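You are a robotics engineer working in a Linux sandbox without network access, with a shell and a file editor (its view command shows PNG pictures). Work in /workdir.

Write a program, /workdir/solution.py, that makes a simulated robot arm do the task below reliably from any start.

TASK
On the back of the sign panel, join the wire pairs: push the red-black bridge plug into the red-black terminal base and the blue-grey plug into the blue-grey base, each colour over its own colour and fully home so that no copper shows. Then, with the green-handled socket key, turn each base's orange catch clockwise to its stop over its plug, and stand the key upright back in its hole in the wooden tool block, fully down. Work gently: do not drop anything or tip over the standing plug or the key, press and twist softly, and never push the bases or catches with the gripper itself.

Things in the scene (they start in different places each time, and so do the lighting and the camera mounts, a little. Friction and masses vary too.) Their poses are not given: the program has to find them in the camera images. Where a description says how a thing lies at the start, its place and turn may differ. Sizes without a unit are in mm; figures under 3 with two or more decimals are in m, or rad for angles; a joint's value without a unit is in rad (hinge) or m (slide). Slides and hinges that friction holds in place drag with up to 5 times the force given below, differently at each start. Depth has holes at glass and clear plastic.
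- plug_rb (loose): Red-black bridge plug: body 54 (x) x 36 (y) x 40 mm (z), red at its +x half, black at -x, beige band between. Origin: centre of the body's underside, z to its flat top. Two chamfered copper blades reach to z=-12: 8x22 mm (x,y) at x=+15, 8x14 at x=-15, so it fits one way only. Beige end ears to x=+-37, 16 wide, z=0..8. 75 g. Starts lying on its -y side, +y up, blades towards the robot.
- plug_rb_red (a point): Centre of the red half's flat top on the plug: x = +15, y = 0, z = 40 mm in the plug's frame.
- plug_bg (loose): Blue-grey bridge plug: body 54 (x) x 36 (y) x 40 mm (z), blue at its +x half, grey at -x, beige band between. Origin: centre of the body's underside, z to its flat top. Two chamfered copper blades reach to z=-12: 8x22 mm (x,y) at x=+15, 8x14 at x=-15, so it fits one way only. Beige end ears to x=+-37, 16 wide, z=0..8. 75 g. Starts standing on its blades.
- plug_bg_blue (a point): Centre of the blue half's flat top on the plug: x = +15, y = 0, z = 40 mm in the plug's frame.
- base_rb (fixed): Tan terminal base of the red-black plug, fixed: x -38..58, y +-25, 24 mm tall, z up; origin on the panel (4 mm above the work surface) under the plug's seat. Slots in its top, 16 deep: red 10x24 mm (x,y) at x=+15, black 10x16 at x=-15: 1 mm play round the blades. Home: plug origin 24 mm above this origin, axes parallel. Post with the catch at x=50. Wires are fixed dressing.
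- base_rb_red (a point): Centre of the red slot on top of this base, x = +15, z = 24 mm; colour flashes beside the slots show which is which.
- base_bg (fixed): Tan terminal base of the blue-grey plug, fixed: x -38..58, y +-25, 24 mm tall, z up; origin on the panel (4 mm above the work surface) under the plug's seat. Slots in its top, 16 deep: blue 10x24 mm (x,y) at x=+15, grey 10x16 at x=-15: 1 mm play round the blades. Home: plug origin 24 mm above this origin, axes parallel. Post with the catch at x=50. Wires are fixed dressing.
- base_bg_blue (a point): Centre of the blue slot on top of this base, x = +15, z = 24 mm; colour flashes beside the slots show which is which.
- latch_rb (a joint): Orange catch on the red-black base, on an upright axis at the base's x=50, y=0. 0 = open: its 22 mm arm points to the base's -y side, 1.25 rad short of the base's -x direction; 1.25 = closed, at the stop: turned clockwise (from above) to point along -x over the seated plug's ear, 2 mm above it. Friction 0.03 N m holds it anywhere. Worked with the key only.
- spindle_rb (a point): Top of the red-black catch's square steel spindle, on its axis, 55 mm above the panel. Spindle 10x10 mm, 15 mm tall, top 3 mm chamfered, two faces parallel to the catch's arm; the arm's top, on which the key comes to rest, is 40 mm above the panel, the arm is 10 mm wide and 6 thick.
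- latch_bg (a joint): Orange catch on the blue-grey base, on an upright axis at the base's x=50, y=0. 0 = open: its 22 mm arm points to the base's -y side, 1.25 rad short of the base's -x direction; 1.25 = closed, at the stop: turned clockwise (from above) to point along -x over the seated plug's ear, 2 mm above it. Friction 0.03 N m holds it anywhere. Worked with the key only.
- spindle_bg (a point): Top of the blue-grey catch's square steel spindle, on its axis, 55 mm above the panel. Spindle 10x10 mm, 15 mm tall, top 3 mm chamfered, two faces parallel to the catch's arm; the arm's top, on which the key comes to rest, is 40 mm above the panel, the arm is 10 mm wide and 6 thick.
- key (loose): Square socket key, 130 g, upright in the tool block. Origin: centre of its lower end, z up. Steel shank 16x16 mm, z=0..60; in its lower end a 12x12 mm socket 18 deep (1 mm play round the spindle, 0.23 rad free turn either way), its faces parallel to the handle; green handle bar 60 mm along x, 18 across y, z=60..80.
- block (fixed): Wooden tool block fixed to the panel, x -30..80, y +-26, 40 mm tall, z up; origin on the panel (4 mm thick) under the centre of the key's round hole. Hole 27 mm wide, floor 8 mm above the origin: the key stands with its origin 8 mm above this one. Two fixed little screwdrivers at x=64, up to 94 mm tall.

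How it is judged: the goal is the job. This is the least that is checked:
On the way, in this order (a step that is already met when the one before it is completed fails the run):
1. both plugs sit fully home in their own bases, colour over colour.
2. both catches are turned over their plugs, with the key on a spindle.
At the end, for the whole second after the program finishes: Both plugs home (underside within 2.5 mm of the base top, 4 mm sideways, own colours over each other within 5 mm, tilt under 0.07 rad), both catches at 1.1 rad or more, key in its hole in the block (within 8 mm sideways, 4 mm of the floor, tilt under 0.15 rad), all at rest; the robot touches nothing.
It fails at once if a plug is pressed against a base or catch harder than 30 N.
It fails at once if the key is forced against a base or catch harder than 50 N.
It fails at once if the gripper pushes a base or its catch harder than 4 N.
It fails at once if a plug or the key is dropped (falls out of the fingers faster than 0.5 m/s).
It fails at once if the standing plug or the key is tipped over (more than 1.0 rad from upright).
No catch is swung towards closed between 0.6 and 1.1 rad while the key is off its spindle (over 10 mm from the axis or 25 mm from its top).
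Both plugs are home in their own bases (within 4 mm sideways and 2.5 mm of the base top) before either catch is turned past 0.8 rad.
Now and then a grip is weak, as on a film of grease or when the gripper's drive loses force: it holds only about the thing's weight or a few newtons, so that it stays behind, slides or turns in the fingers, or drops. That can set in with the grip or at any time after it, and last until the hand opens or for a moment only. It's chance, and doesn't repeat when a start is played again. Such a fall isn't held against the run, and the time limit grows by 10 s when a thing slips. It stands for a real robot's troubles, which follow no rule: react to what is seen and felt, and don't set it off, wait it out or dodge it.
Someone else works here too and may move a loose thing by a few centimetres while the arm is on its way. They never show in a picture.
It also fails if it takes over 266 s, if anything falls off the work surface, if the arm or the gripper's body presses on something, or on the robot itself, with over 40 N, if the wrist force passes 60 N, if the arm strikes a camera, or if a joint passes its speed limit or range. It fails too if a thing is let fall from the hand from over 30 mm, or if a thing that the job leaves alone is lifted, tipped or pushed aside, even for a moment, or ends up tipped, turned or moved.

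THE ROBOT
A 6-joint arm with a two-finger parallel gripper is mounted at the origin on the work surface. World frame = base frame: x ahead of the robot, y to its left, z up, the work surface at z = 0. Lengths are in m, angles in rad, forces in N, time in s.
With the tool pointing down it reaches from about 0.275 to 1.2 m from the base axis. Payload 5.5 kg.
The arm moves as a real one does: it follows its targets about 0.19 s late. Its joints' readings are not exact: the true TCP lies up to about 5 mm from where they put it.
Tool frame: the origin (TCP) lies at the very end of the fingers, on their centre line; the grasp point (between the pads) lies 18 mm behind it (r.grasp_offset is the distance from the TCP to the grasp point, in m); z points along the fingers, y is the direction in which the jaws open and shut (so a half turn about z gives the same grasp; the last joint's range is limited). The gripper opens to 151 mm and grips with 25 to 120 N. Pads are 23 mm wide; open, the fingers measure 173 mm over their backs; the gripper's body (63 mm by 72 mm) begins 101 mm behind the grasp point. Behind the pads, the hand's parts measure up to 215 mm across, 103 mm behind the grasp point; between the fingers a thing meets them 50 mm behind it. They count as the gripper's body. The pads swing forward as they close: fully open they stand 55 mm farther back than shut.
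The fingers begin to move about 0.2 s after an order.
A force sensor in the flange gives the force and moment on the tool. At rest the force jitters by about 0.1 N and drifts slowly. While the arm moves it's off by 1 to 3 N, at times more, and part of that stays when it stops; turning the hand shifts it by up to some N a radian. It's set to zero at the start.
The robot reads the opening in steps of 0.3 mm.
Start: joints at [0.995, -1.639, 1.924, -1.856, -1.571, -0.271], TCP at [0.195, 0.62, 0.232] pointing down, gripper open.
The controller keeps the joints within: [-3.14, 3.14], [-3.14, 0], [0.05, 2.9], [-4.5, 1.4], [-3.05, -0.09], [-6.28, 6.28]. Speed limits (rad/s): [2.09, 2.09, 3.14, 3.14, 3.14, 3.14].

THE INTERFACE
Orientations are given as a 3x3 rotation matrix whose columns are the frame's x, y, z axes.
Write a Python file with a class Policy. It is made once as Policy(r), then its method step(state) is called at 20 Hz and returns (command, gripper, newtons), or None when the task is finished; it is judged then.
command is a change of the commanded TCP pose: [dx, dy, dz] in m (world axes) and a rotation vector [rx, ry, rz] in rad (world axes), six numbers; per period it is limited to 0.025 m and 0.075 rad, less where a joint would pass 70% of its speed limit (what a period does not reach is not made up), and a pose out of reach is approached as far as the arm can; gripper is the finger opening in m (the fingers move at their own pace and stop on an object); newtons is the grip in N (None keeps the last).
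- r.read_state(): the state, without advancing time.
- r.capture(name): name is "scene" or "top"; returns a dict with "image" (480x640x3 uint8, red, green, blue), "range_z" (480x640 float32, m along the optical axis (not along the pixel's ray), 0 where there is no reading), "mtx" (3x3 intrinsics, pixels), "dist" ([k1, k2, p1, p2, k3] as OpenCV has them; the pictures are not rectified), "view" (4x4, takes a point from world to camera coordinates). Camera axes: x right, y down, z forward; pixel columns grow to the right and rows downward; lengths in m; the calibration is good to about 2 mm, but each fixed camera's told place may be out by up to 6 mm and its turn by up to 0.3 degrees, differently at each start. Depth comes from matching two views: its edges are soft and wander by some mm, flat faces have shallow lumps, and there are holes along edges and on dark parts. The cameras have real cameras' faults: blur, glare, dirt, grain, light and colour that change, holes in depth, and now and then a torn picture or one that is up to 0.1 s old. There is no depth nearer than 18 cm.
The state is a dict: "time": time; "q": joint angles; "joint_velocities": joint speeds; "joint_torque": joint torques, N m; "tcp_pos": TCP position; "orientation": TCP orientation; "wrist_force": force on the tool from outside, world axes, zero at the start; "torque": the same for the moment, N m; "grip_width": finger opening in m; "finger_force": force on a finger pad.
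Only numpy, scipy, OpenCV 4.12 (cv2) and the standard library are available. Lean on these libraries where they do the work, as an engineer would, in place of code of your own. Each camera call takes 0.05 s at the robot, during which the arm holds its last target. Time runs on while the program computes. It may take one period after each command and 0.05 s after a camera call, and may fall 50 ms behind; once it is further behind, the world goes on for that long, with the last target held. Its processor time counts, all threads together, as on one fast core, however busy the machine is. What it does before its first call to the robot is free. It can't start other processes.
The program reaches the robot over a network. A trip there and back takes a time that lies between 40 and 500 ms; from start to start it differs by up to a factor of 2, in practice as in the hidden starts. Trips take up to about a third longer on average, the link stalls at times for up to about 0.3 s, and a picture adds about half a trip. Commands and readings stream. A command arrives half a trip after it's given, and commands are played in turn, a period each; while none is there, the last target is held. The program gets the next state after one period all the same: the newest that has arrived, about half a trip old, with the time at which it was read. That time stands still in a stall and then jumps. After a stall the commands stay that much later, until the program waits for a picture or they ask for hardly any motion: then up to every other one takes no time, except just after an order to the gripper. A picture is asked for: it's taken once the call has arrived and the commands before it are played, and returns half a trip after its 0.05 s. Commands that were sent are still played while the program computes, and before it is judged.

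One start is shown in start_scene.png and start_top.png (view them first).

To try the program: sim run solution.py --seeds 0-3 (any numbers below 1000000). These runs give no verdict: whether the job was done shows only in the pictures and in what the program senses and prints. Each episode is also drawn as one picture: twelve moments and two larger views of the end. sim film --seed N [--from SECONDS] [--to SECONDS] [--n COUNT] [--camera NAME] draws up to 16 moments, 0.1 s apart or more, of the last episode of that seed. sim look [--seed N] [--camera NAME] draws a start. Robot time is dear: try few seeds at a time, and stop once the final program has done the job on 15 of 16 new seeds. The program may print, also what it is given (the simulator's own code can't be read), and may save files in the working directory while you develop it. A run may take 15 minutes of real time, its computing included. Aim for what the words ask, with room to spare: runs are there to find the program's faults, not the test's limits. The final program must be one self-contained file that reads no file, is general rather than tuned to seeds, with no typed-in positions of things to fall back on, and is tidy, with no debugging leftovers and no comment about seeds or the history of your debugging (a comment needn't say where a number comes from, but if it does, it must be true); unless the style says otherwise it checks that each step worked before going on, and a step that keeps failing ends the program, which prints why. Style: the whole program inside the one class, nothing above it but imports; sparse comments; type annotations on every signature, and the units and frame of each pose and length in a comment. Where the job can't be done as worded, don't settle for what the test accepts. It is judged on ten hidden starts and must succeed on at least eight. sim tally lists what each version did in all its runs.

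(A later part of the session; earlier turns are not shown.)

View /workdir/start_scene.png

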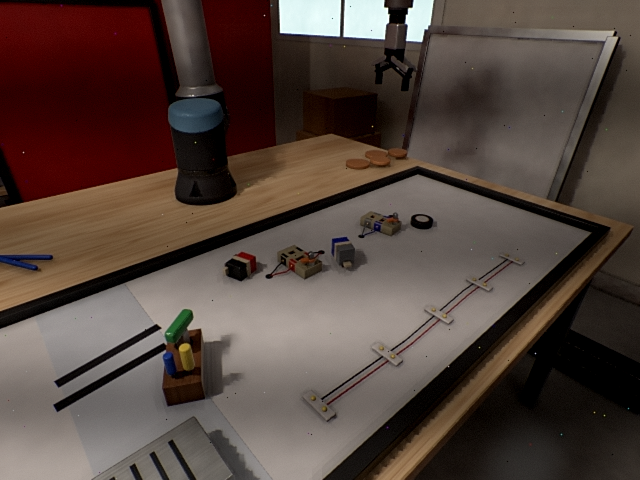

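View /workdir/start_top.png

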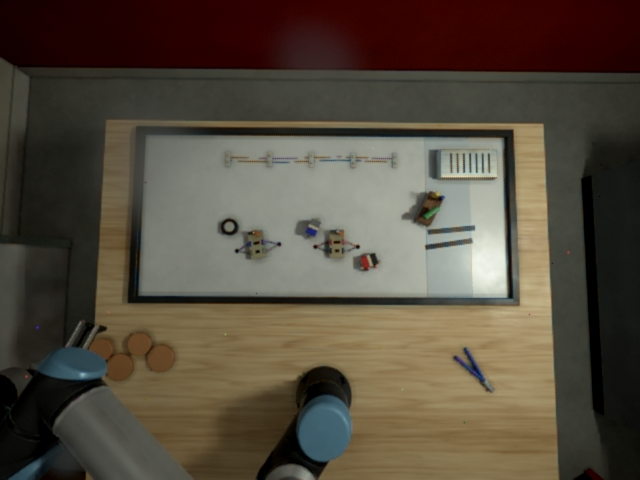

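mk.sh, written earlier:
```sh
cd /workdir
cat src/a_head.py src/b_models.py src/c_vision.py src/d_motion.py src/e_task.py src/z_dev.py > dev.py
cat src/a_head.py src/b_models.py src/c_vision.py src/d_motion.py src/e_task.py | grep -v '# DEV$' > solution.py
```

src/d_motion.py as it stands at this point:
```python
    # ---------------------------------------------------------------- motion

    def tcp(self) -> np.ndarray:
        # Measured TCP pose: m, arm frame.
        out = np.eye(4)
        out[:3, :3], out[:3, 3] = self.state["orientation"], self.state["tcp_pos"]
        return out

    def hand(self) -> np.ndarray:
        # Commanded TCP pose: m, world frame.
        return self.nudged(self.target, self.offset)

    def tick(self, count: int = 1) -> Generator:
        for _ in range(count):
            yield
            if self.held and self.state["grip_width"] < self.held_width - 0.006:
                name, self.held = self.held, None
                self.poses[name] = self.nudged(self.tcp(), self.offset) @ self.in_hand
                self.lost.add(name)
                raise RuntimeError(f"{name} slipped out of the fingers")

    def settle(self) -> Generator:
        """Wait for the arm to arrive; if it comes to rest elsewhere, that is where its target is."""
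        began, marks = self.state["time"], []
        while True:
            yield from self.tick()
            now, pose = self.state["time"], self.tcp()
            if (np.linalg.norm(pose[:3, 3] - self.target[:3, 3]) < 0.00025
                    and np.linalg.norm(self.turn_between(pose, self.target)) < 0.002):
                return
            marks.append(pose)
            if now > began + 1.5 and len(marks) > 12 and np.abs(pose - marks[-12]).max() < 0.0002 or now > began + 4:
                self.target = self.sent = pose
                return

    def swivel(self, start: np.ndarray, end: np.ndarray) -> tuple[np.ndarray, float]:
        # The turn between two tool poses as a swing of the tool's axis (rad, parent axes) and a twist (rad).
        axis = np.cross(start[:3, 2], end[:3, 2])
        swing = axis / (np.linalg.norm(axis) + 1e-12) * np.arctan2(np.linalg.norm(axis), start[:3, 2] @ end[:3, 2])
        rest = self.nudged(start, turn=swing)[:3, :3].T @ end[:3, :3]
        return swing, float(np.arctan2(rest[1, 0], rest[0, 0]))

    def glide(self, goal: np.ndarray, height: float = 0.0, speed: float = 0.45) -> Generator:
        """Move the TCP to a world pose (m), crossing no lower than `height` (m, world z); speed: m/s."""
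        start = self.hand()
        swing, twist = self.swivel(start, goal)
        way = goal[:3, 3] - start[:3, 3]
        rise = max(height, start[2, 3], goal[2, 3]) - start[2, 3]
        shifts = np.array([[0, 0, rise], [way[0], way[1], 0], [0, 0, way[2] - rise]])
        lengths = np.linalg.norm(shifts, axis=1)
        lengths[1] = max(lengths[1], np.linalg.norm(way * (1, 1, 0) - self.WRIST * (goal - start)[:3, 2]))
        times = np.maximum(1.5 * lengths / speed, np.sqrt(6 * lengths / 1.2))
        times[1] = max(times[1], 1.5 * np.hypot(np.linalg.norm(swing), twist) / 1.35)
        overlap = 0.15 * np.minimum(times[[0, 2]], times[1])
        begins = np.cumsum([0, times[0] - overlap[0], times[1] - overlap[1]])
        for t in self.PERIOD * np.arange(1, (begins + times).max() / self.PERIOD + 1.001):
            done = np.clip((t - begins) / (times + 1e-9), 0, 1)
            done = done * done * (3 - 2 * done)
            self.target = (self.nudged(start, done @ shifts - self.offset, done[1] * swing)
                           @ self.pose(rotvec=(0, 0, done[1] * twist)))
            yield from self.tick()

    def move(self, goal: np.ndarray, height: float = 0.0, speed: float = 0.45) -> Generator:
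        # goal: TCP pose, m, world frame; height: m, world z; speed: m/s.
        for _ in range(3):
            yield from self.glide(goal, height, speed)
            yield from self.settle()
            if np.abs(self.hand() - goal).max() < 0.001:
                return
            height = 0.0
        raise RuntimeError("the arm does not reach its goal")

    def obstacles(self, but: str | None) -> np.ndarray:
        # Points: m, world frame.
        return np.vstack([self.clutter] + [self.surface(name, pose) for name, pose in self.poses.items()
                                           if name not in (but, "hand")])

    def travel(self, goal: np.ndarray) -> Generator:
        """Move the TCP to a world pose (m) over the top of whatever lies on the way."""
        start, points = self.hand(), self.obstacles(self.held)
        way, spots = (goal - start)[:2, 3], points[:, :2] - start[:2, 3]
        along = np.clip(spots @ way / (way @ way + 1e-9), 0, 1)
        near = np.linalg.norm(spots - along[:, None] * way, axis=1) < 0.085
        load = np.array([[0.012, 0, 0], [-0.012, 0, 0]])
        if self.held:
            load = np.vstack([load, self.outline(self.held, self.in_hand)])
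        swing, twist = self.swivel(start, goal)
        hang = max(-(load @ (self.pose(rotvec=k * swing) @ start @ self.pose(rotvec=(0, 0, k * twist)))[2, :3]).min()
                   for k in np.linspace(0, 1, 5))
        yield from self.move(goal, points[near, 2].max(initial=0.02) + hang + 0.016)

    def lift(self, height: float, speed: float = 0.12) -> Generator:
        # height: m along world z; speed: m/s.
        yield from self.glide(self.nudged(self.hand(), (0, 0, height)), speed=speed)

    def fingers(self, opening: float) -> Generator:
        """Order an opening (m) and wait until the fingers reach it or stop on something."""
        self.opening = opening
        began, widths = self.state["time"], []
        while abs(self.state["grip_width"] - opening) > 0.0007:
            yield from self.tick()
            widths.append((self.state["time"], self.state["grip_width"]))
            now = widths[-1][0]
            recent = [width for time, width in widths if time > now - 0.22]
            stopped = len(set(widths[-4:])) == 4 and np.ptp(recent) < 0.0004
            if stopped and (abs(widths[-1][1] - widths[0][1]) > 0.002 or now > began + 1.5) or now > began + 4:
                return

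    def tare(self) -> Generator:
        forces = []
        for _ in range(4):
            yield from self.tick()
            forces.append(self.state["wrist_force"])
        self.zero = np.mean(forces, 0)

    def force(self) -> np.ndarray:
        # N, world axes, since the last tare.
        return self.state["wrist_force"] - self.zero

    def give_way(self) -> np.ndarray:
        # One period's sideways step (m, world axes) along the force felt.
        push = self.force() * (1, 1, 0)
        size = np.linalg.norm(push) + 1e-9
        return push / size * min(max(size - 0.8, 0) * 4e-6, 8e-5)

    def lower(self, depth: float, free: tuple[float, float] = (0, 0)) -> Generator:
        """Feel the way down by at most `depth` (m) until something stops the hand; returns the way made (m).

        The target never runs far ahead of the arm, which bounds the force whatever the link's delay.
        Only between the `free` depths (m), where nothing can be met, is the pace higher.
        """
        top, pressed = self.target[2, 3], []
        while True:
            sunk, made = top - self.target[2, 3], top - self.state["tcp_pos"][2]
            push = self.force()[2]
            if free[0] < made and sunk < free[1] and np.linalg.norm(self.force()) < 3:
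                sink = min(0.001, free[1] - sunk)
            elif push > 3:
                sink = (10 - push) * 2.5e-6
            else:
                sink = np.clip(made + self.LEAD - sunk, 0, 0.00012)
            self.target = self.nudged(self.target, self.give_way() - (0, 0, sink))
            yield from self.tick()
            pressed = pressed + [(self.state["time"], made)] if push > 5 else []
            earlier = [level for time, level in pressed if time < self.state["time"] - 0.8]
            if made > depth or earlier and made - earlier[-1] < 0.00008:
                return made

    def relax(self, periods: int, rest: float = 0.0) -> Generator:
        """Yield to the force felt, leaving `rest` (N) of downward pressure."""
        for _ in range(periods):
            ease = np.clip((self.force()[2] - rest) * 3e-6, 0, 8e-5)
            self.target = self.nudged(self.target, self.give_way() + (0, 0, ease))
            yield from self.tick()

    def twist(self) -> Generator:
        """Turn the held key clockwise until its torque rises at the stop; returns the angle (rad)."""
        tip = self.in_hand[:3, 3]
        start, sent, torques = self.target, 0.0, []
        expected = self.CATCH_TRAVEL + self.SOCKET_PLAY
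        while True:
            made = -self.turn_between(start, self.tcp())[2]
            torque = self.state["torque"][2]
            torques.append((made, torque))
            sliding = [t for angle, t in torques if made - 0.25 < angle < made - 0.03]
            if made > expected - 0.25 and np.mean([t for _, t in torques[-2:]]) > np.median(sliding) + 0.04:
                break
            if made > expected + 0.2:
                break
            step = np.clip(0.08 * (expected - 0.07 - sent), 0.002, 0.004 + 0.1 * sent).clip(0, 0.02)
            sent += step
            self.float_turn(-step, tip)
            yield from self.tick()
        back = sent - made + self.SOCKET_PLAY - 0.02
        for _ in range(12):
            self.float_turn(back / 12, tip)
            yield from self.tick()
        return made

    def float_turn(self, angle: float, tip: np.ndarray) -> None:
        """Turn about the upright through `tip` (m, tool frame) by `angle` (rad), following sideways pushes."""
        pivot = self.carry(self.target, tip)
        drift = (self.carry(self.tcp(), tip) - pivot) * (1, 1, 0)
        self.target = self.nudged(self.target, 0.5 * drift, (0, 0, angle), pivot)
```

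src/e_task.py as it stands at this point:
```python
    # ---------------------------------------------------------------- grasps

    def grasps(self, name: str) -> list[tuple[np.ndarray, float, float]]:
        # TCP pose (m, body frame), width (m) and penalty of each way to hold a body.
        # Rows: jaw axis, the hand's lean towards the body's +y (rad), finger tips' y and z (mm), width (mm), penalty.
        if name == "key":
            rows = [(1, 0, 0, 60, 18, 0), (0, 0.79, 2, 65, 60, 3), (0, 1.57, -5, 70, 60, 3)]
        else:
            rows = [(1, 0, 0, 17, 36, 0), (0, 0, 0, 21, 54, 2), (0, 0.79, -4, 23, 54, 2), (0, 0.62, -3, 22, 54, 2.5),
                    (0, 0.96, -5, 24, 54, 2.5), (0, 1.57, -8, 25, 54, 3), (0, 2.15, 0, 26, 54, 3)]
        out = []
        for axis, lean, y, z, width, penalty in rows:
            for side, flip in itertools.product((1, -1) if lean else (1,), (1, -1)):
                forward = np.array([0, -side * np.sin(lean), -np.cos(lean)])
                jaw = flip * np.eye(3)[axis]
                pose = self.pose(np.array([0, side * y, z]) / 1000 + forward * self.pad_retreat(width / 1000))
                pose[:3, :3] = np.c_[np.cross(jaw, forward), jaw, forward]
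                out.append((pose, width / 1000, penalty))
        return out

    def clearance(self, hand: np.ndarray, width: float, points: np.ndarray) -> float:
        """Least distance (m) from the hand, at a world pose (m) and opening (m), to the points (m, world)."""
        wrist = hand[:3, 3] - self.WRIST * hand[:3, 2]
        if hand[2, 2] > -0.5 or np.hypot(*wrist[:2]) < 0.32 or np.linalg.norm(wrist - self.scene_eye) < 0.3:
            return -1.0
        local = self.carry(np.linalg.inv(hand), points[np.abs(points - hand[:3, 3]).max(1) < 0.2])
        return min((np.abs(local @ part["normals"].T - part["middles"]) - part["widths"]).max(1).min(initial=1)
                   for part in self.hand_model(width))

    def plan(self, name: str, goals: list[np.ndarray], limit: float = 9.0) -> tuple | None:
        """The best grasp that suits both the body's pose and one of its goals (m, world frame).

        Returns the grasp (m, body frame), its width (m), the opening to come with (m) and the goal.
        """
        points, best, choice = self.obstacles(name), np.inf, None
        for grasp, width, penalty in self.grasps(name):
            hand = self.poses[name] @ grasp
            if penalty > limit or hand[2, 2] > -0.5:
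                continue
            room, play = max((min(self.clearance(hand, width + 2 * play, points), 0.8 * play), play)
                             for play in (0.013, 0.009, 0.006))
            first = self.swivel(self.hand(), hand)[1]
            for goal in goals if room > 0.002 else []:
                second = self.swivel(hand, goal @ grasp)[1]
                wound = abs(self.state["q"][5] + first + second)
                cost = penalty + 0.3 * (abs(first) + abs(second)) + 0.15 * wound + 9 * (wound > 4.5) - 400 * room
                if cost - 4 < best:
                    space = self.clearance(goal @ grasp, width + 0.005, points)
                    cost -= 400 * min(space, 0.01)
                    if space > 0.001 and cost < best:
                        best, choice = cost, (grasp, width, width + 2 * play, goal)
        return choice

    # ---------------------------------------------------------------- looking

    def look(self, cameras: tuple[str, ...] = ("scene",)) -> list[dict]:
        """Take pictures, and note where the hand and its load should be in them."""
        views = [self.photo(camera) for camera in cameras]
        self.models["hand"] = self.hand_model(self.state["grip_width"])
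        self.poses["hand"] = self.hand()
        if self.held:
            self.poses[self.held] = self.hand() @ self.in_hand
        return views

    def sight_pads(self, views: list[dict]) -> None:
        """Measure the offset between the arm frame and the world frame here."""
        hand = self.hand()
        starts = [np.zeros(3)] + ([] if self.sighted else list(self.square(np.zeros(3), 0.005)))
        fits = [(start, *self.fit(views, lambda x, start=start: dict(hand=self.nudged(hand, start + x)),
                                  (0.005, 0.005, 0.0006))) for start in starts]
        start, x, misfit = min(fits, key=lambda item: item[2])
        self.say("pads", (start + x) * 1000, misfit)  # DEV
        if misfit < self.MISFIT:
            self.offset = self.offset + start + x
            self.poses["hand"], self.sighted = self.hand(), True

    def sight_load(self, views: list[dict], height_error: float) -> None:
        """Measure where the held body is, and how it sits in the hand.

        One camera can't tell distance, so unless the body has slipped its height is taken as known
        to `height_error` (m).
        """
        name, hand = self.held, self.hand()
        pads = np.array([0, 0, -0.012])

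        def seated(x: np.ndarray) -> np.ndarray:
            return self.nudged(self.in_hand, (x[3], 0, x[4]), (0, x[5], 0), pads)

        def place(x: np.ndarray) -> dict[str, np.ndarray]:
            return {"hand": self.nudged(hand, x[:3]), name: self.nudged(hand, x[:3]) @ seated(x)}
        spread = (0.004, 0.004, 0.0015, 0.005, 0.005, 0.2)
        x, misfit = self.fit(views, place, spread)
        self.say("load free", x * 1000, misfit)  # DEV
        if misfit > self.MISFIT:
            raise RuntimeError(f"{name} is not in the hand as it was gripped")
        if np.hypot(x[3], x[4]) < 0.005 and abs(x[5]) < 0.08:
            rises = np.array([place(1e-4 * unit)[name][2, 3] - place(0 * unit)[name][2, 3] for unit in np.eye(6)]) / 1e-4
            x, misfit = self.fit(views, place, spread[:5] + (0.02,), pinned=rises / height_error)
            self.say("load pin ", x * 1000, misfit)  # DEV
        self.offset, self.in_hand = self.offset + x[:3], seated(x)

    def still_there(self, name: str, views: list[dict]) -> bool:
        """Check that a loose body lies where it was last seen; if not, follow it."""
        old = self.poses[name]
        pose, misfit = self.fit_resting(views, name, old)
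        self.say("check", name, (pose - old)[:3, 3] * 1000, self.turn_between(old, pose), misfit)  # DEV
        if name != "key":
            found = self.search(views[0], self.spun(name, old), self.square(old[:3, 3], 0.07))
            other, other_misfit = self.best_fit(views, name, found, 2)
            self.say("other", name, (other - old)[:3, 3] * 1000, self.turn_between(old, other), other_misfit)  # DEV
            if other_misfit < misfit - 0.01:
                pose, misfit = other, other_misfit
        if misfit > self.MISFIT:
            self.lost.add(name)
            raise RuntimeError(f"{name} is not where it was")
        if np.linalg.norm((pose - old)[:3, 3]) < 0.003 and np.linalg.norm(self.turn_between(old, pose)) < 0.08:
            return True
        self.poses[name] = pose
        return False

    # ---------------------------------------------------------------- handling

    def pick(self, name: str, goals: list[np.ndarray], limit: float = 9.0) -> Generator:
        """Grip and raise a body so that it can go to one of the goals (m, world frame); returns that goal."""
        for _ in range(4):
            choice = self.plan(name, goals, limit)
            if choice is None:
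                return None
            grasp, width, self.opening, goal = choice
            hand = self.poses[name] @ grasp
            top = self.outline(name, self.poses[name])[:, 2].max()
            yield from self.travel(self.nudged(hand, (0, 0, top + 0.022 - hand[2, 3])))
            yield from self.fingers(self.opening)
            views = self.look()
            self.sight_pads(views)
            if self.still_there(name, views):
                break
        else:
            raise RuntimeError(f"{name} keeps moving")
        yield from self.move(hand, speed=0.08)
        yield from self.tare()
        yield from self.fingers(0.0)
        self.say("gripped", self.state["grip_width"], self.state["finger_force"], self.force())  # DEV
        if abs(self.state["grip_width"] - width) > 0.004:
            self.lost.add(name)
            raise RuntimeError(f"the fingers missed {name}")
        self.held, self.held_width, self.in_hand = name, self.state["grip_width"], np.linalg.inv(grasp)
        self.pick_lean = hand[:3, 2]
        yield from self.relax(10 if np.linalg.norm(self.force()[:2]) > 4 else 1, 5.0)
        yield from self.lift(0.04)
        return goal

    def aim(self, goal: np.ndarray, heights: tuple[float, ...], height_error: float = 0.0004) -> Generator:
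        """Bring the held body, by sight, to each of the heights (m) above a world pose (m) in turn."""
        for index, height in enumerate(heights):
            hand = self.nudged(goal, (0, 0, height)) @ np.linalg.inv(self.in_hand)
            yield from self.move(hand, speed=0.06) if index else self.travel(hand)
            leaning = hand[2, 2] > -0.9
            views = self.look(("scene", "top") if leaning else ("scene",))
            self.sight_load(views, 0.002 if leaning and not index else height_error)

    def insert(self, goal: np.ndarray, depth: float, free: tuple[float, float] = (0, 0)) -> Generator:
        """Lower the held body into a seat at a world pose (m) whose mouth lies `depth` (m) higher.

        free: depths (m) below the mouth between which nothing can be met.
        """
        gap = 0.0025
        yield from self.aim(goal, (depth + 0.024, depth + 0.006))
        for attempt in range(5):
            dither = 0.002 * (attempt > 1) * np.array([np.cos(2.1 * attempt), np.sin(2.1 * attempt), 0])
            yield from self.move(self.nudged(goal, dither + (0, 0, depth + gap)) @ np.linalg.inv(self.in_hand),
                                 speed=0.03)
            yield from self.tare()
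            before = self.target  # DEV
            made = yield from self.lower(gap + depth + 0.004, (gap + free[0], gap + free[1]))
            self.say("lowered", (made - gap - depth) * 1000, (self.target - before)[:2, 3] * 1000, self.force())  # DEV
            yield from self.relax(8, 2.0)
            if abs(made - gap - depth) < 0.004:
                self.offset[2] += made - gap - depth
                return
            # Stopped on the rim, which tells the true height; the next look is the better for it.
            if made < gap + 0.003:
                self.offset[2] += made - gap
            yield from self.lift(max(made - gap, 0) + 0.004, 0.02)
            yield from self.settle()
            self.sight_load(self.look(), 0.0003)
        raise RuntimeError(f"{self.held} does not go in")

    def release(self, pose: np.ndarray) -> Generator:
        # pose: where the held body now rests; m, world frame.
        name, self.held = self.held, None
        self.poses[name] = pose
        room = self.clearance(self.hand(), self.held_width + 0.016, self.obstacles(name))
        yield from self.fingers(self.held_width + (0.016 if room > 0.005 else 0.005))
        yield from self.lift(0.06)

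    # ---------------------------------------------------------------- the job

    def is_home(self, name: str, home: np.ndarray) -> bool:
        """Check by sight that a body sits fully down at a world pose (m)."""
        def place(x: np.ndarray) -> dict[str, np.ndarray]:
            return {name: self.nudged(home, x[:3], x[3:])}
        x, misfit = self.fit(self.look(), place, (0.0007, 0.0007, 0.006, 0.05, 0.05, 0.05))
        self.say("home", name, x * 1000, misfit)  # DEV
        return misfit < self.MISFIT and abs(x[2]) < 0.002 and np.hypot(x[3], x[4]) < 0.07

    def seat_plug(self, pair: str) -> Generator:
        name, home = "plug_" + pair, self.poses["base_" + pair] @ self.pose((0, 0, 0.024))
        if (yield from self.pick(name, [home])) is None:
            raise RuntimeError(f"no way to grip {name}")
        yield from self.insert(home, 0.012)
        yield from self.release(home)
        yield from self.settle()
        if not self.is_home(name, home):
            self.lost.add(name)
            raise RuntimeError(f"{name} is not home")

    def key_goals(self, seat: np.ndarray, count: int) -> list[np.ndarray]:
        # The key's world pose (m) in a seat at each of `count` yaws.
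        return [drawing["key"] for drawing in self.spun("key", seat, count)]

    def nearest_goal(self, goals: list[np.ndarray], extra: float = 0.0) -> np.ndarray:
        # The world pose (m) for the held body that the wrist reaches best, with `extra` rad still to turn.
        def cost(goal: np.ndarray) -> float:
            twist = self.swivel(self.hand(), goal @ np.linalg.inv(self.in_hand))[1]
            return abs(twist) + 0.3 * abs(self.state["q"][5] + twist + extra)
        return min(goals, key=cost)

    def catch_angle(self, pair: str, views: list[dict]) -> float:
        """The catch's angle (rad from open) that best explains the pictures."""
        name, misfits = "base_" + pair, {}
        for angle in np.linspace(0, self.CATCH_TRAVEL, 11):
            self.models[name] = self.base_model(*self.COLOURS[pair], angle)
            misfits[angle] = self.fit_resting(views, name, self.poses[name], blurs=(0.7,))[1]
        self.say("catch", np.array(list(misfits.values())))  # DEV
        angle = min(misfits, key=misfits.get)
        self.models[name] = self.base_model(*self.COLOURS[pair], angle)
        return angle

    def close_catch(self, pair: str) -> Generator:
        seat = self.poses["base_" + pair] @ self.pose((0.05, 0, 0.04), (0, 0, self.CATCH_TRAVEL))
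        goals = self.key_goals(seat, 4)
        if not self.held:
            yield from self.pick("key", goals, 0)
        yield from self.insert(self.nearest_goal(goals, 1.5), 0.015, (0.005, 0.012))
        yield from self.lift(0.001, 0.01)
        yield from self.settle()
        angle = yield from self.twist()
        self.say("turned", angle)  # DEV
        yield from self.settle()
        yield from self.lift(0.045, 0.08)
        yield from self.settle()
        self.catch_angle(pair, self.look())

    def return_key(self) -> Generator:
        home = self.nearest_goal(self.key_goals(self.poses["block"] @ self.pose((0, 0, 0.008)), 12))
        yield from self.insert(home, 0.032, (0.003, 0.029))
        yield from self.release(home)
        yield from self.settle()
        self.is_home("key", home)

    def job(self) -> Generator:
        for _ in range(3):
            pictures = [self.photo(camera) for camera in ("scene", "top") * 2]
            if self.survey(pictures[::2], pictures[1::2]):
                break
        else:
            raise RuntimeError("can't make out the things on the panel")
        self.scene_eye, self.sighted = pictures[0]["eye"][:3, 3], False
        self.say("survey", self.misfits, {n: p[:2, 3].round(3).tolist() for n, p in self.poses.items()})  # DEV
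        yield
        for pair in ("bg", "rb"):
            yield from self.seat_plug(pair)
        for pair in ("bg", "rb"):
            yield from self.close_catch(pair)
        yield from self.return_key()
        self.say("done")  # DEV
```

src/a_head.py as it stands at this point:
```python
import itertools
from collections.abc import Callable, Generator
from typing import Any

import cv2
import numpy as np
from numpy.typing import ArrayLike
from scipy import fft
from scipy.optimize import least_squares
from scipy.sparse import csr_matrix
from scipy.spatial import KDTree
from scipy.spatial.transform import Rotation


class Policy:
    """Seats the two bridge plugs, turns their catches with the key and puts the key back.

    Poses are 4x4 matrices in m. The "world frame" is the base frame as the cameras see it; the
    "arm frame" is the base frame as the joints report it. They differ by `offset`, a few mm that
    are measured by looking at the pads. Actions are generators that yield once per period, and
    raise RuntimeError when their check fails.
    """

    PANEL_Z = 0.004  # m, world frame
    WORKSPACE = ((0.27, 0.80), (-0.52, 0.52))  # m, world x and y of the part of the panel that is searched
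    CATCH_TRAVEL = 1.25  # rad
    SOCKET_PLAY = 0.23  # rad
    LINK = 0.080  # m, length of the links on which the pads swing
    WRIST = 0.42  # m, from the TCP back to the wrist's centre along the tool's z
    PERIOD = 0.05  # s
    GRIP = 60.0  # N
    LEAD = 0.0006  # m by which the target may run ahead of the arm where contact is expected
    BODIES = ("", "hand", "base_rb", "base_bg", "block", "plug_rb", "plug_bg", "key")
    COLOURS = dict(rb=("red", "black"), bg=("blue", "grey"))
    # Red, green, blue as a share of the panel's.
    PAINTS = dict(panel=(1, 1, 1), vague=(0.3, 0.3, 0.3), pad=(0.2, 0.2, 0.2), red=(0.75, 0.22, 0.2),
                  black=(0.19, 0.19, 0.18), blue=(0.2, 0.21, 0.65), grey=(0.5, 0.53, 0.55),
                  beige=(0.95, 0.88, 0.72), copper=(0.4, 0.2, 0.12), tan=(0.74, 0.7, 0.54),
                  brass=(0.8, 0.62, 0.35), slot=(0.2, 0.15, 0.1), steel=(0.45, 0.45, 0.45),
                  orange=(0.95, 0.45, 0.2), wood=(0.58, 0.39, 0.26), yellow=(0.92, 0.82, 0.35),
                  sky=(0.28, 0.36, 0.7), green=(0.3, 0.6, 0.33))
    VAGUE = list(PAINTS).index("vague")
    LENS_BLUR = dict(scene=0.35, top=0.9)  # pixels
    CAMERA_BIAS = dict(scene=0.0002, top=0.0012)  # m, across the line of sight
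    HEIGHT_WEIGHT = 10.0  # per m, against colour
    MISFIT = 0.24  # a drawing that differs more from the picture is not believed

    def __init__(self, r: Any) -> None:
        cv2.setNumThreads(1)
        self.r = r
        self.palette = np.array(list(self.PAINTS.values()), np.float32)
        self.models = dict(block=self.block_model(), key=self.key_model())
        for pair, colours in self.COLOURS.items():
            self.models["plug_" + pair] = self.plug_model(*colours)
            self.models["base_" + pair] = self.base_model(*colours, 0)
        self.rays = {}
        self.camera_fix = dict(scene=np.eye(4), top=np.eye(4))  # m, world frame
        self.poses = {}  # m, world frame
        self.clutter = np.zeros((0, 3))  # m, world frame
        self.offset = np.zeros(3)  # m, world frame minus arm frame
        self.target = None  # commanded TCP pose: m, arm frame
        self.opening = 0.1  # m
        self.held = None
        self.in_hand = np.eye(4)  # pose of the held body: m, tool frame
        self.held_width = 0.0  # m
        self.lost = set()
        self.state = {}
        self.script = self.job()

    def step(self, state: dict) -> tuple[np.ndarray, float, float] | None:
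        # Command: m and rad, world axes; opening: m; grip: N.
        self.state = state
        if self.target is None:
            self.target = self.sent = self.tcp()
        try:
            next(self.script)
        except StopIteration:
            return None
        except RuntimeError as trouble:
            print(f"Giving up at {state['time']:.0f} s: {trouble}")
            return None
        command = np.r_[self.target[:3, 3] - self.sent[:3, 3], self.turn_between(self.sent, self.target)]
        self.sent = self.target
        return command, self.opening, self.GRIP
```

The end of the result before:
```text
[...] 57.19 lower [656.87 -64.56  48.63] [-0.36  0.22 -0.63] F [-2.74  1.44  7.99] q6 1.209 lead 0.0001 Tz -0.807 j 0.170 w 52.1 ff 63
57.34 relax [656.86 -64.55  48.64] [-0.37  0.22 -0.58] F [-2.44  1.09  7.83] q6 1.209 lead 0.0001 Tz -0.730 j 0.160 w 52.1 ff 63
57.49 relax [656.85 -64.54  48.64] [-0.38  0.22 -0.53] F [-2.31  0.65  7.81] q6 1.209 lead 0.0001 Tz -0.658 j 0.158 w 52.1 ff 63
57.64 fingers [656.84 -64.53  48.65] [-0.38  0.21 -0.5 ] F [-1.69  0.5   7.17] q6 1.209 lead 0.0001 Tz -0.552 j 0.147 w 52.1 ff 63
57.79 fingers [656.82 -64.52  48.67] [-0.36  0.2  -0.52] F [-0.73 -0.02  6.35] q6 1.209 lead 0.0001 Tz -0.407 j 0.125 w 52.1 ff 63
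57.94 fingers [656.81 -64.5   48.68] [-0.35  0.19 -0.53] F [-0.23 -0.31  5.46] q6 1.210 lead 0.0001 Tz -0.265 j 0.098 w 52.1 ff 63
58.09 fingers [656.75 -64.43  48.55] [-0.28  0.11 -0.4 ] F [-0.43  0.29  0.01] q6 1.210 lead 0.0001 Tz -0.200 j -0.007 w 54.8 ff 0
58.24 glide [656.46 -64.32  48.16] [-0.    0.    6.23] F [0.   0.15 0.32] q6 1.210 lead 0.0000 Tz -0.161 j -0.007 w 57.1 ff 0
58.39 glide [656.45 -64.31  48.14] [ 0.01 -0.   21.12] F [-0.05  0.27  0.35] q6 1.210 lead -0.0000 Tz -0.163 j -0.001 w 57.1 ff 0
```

```bash
cd /workdir; python3 - <<'E'
s=open('src/d_motion.py').read()
a=s.index('    def relax(');b=s.index('    def twist(')
s=s[:a]+'''    def relax(self, periods: int = 10) -> Generator:
        """Let the target follow the arm, which takes the load off whatever the hand is pressing on."""
        for _ in range(periods):
            self.target = self.nudged(self.target, 0.8 * (self.state["tcp_pos"] - self.target[:3, 3]))
            yield from self.tick()

'''+s[b:]
s=s.replace("0) * 4e-6, 8e-5)","0) * 6e-6, 8e-5)")
open('src/d_motion.py','w').write(s)
s=open('src/e_task.py').read()
s=s.replace("self.relax(10 if np.linalg.norm(self.force()[:2]) > 4 else 1, 5.0)","self.relax(3)").replace("self.relax(8, 2.0)","self.relax(4)")
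s=s.replace("([] if self.sighted else list(self.square(np.zeros(3), 0.005)))","list(self.square(np.zeros(3), 0.004))")
open('src/e_task.py','w').write(s)
E
sed -i 's/MISFIT = 0.24/MISFIT = 0.33/' src/a_head.py; sh mk.sh; sim run dev.py --seeds 1-2
```

```text
seed 1: ran (39.2 s, 4.19 s of it while the program computed)
  peaks (forces smoothed over 0.04 s; joint_speed as a share of its limit): {'wrist_N': 10.53, 'joint_speed': 0.44}
  printed:
    0.0 survey {'key': 0.202, 'block': 0.209, 'plug_bg': 0.132, 'plug_rb': 0.15, 'base_rb': 0.135, 'base_bg': 0.142} {'key': [0.435, -0.393], 'block': [0.437, -0.393], 'plug_bg': [0.455, 0.182], 'plug_rb': [0.451, -0.229], 'base_rb': [0.652, -0.06], 'base_bg': [0.613, 0.092]}
    7.7 pads [-0.835 -5.754  0.076] 0.153
    7.7 check plug_bg [-0.367  0.2    0.   ] [0. 0. 0.] 0.138
    7.7 other plug_bg [-0.335  0.174  0.   ] [ 0.  0. -0.] 0.138
    11.1 gripped 0.034 59.826 [-1.561 -0.041  6.779]
    14.6 load free [-0.377 -0.204 -0.157 -0.711 -0.332  3.411] 0.152
    14.6 load pin  [-0.535  0.014 -0.246 -0.699 -0.258  3.685] 0.152
    16.2 load free [-0.272  0.324 -0.035 -0.08   0.27  -7.41 ] 0.177
    16.2 load pin  [ 0.056 -0.168  0.267 -0.058  0.304 -5.552] 0.178
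    28.1 lowered -0.917 [-0.301 -0.007] [-2.365  0.007  9.374]
    30.1 home plug_bg [ -0.109  -0.054   1.081  17.067   4.232 -18.064] 0.158
    33.1 pads [-0.021  3.711  0.089] 0.12
    33.1 check plug_rb [-0.017  0.122  0.   ] [ 0.    -0.    -0.002] 0.161
    33.1 other plug_rb [-0.016  0.122  0.   ] [ 0.    -0.    -0.002] 0.161
    36.7 gripped 0.054 1.546 [ 0.178  0.126 -0.175]
    Giving up at 38 s: plug_rb slipped out of the fingers
    /workdir/e/r_72172.pkl
seed 2: stopped at 266.01 s: out of time (266.01 s, 4.0 s of it while the program computed)
  peaks (forces smoothed over 0.04 s; joint_speed as a share of its limit): {'wrist_N': 11.53, 'joint_speed': 0.5}; upsets: ['plug_rb was moved 19 mm at 6.0 s']
  printed:
    0.0 survey {'key': 0.169, 'block': 0.161, 'plug_bg': 0.17, 'plug_rb': 0.167, 'base_rb': 0.149, 'base_bg': 0.159} {'key': [0.527, -0.268], 'block': [0.529, -0.268], 'plug_bg': [0.442, 0.112], 'plug_rb': [0.477, -0.032], 'base_rb': [0.606, 0.16], 'base_bg': [0.631, -0.181]}
    6.7 pads [ 0.044 -3.953  0.106] 0.162
    6.7 check plug_bg [-0.075 -0.102  0.   ] [0.    0.    0.008] 0.159
    6.7 other plug_bg [-0.085 -0.085  0.   ] [0.    0.    0.007] 0.16
    9.8 gripped 0.034 59.747 [-2.473  0.601  8.91 ]
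    14.4 load free [ -1.17    1.641   0.338  -4.255   4.068 -17.247] 0.181
    15.8 load free [-0.052  0.16   0.004 -0.507  0.324 -4.756] 0.184
    15.8 load pin  [ 0.199 -0.015  0.217 -0.463  0.239 -2.645] 0.184
    21.6 lowered -9.08 [-0.186  0.163] [-2.03   1.617  8.339]
    22.7 load free [ 2.306 -1.556 -0.535  0.444 -0.051  5.779] 0.189
    22.7 load pin  [ 2.608 -1.826 -0.16   0.915 -0.13   1.345] 0.189
    34.1 lowered -0.406 [-0.204  0.125] [-2.043  1.277  8.721]
    36.2 home plug_bg [  0.227   0.389   1.093  10.925  11.914 -15.251] 0.173
    39.0 pads [ 3.808 -2.608 -0.124] 0.188
    39.0 check plug_rb [17.272 -8.852  0.   ] [ 0.     0.    -0.011] 0.156
    39.0 other plug_rb [17.121 -8.815  0.   ] [-0.   -0.   -0.01] 0.156
    40.7 pads [-0.118  0.108 -0.015] 0.101
    40.7 check plug_rb [ 0.117 -0.021  0.   ] [-0.     0.    -0.002] 0.167
    40.7 other plug_rb [ 0.057 -0.014  0.   ] [ 0.     0.    -0.003] 0.167
    43.7 gripped 0.052 62.902 [1.239 0.562 6.126]
    48.3 load free [-3.304  1.98  -2.344 -0.331 -5.117  3.562] 0.166
    50.2 load free [-0.841  1.062 -0.911  0.149 -0.225 -0.312] 0.163
    50.2 load pin  [-0.393  0.361 -0.626  0.262 -0.41  -1.375] 0.168
    61.5 lowered -0.657 [-0.357  0.075] [-2.528  0.68   9.908]
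    63.4 home plug_rb [  0.167   0.141   0.504 -19.451 -14.358 -10.874] 0.146
    67.2 pads [-3.904  3.638  0.187] 0.183
    67.2 check key [-0.476  0.604  0.   ] [0.    0.    0.013] 0.212
    70.1 gripped 0.015 60.532 [-0.66   2.196  7.714]
    73.1 load free [ 0.049 -1.396 -0.066 -7.145  6.834 52.321] 0.231
    74.9 load free [ -0.049  -0.206   0.177  -3.886   1.384 111.443] 0.229
    87.3 lowered 4.011 [-0.827  0.767] [-2.465  2.516  2.64 ]
    89.6 load free [ 0.237 -0.187  0.129 -1.14   2.852 37.686] 0.235
    89.6 load pin  [ 1.053 -0.693  0.737  2.364  0.341  4.13 ] 0.234
    101.7 lowered 4.056 [ 0.385 -0.376] [ 0.981 -0.677  0.707]
    104.0 load free [  0.064  -0.051   0.155  -2.948   3.257 -20.196] 0.236
    104.0 load pin  [ 0.575 -0.337  0.57  -1.058  0.792 -1.395] 0.235
seed 1 drawn, picture: /workdir/pics/film_12_1.png
seed 2 drawn, picture: /workdir/pics/film_12_2.png
2 run
```

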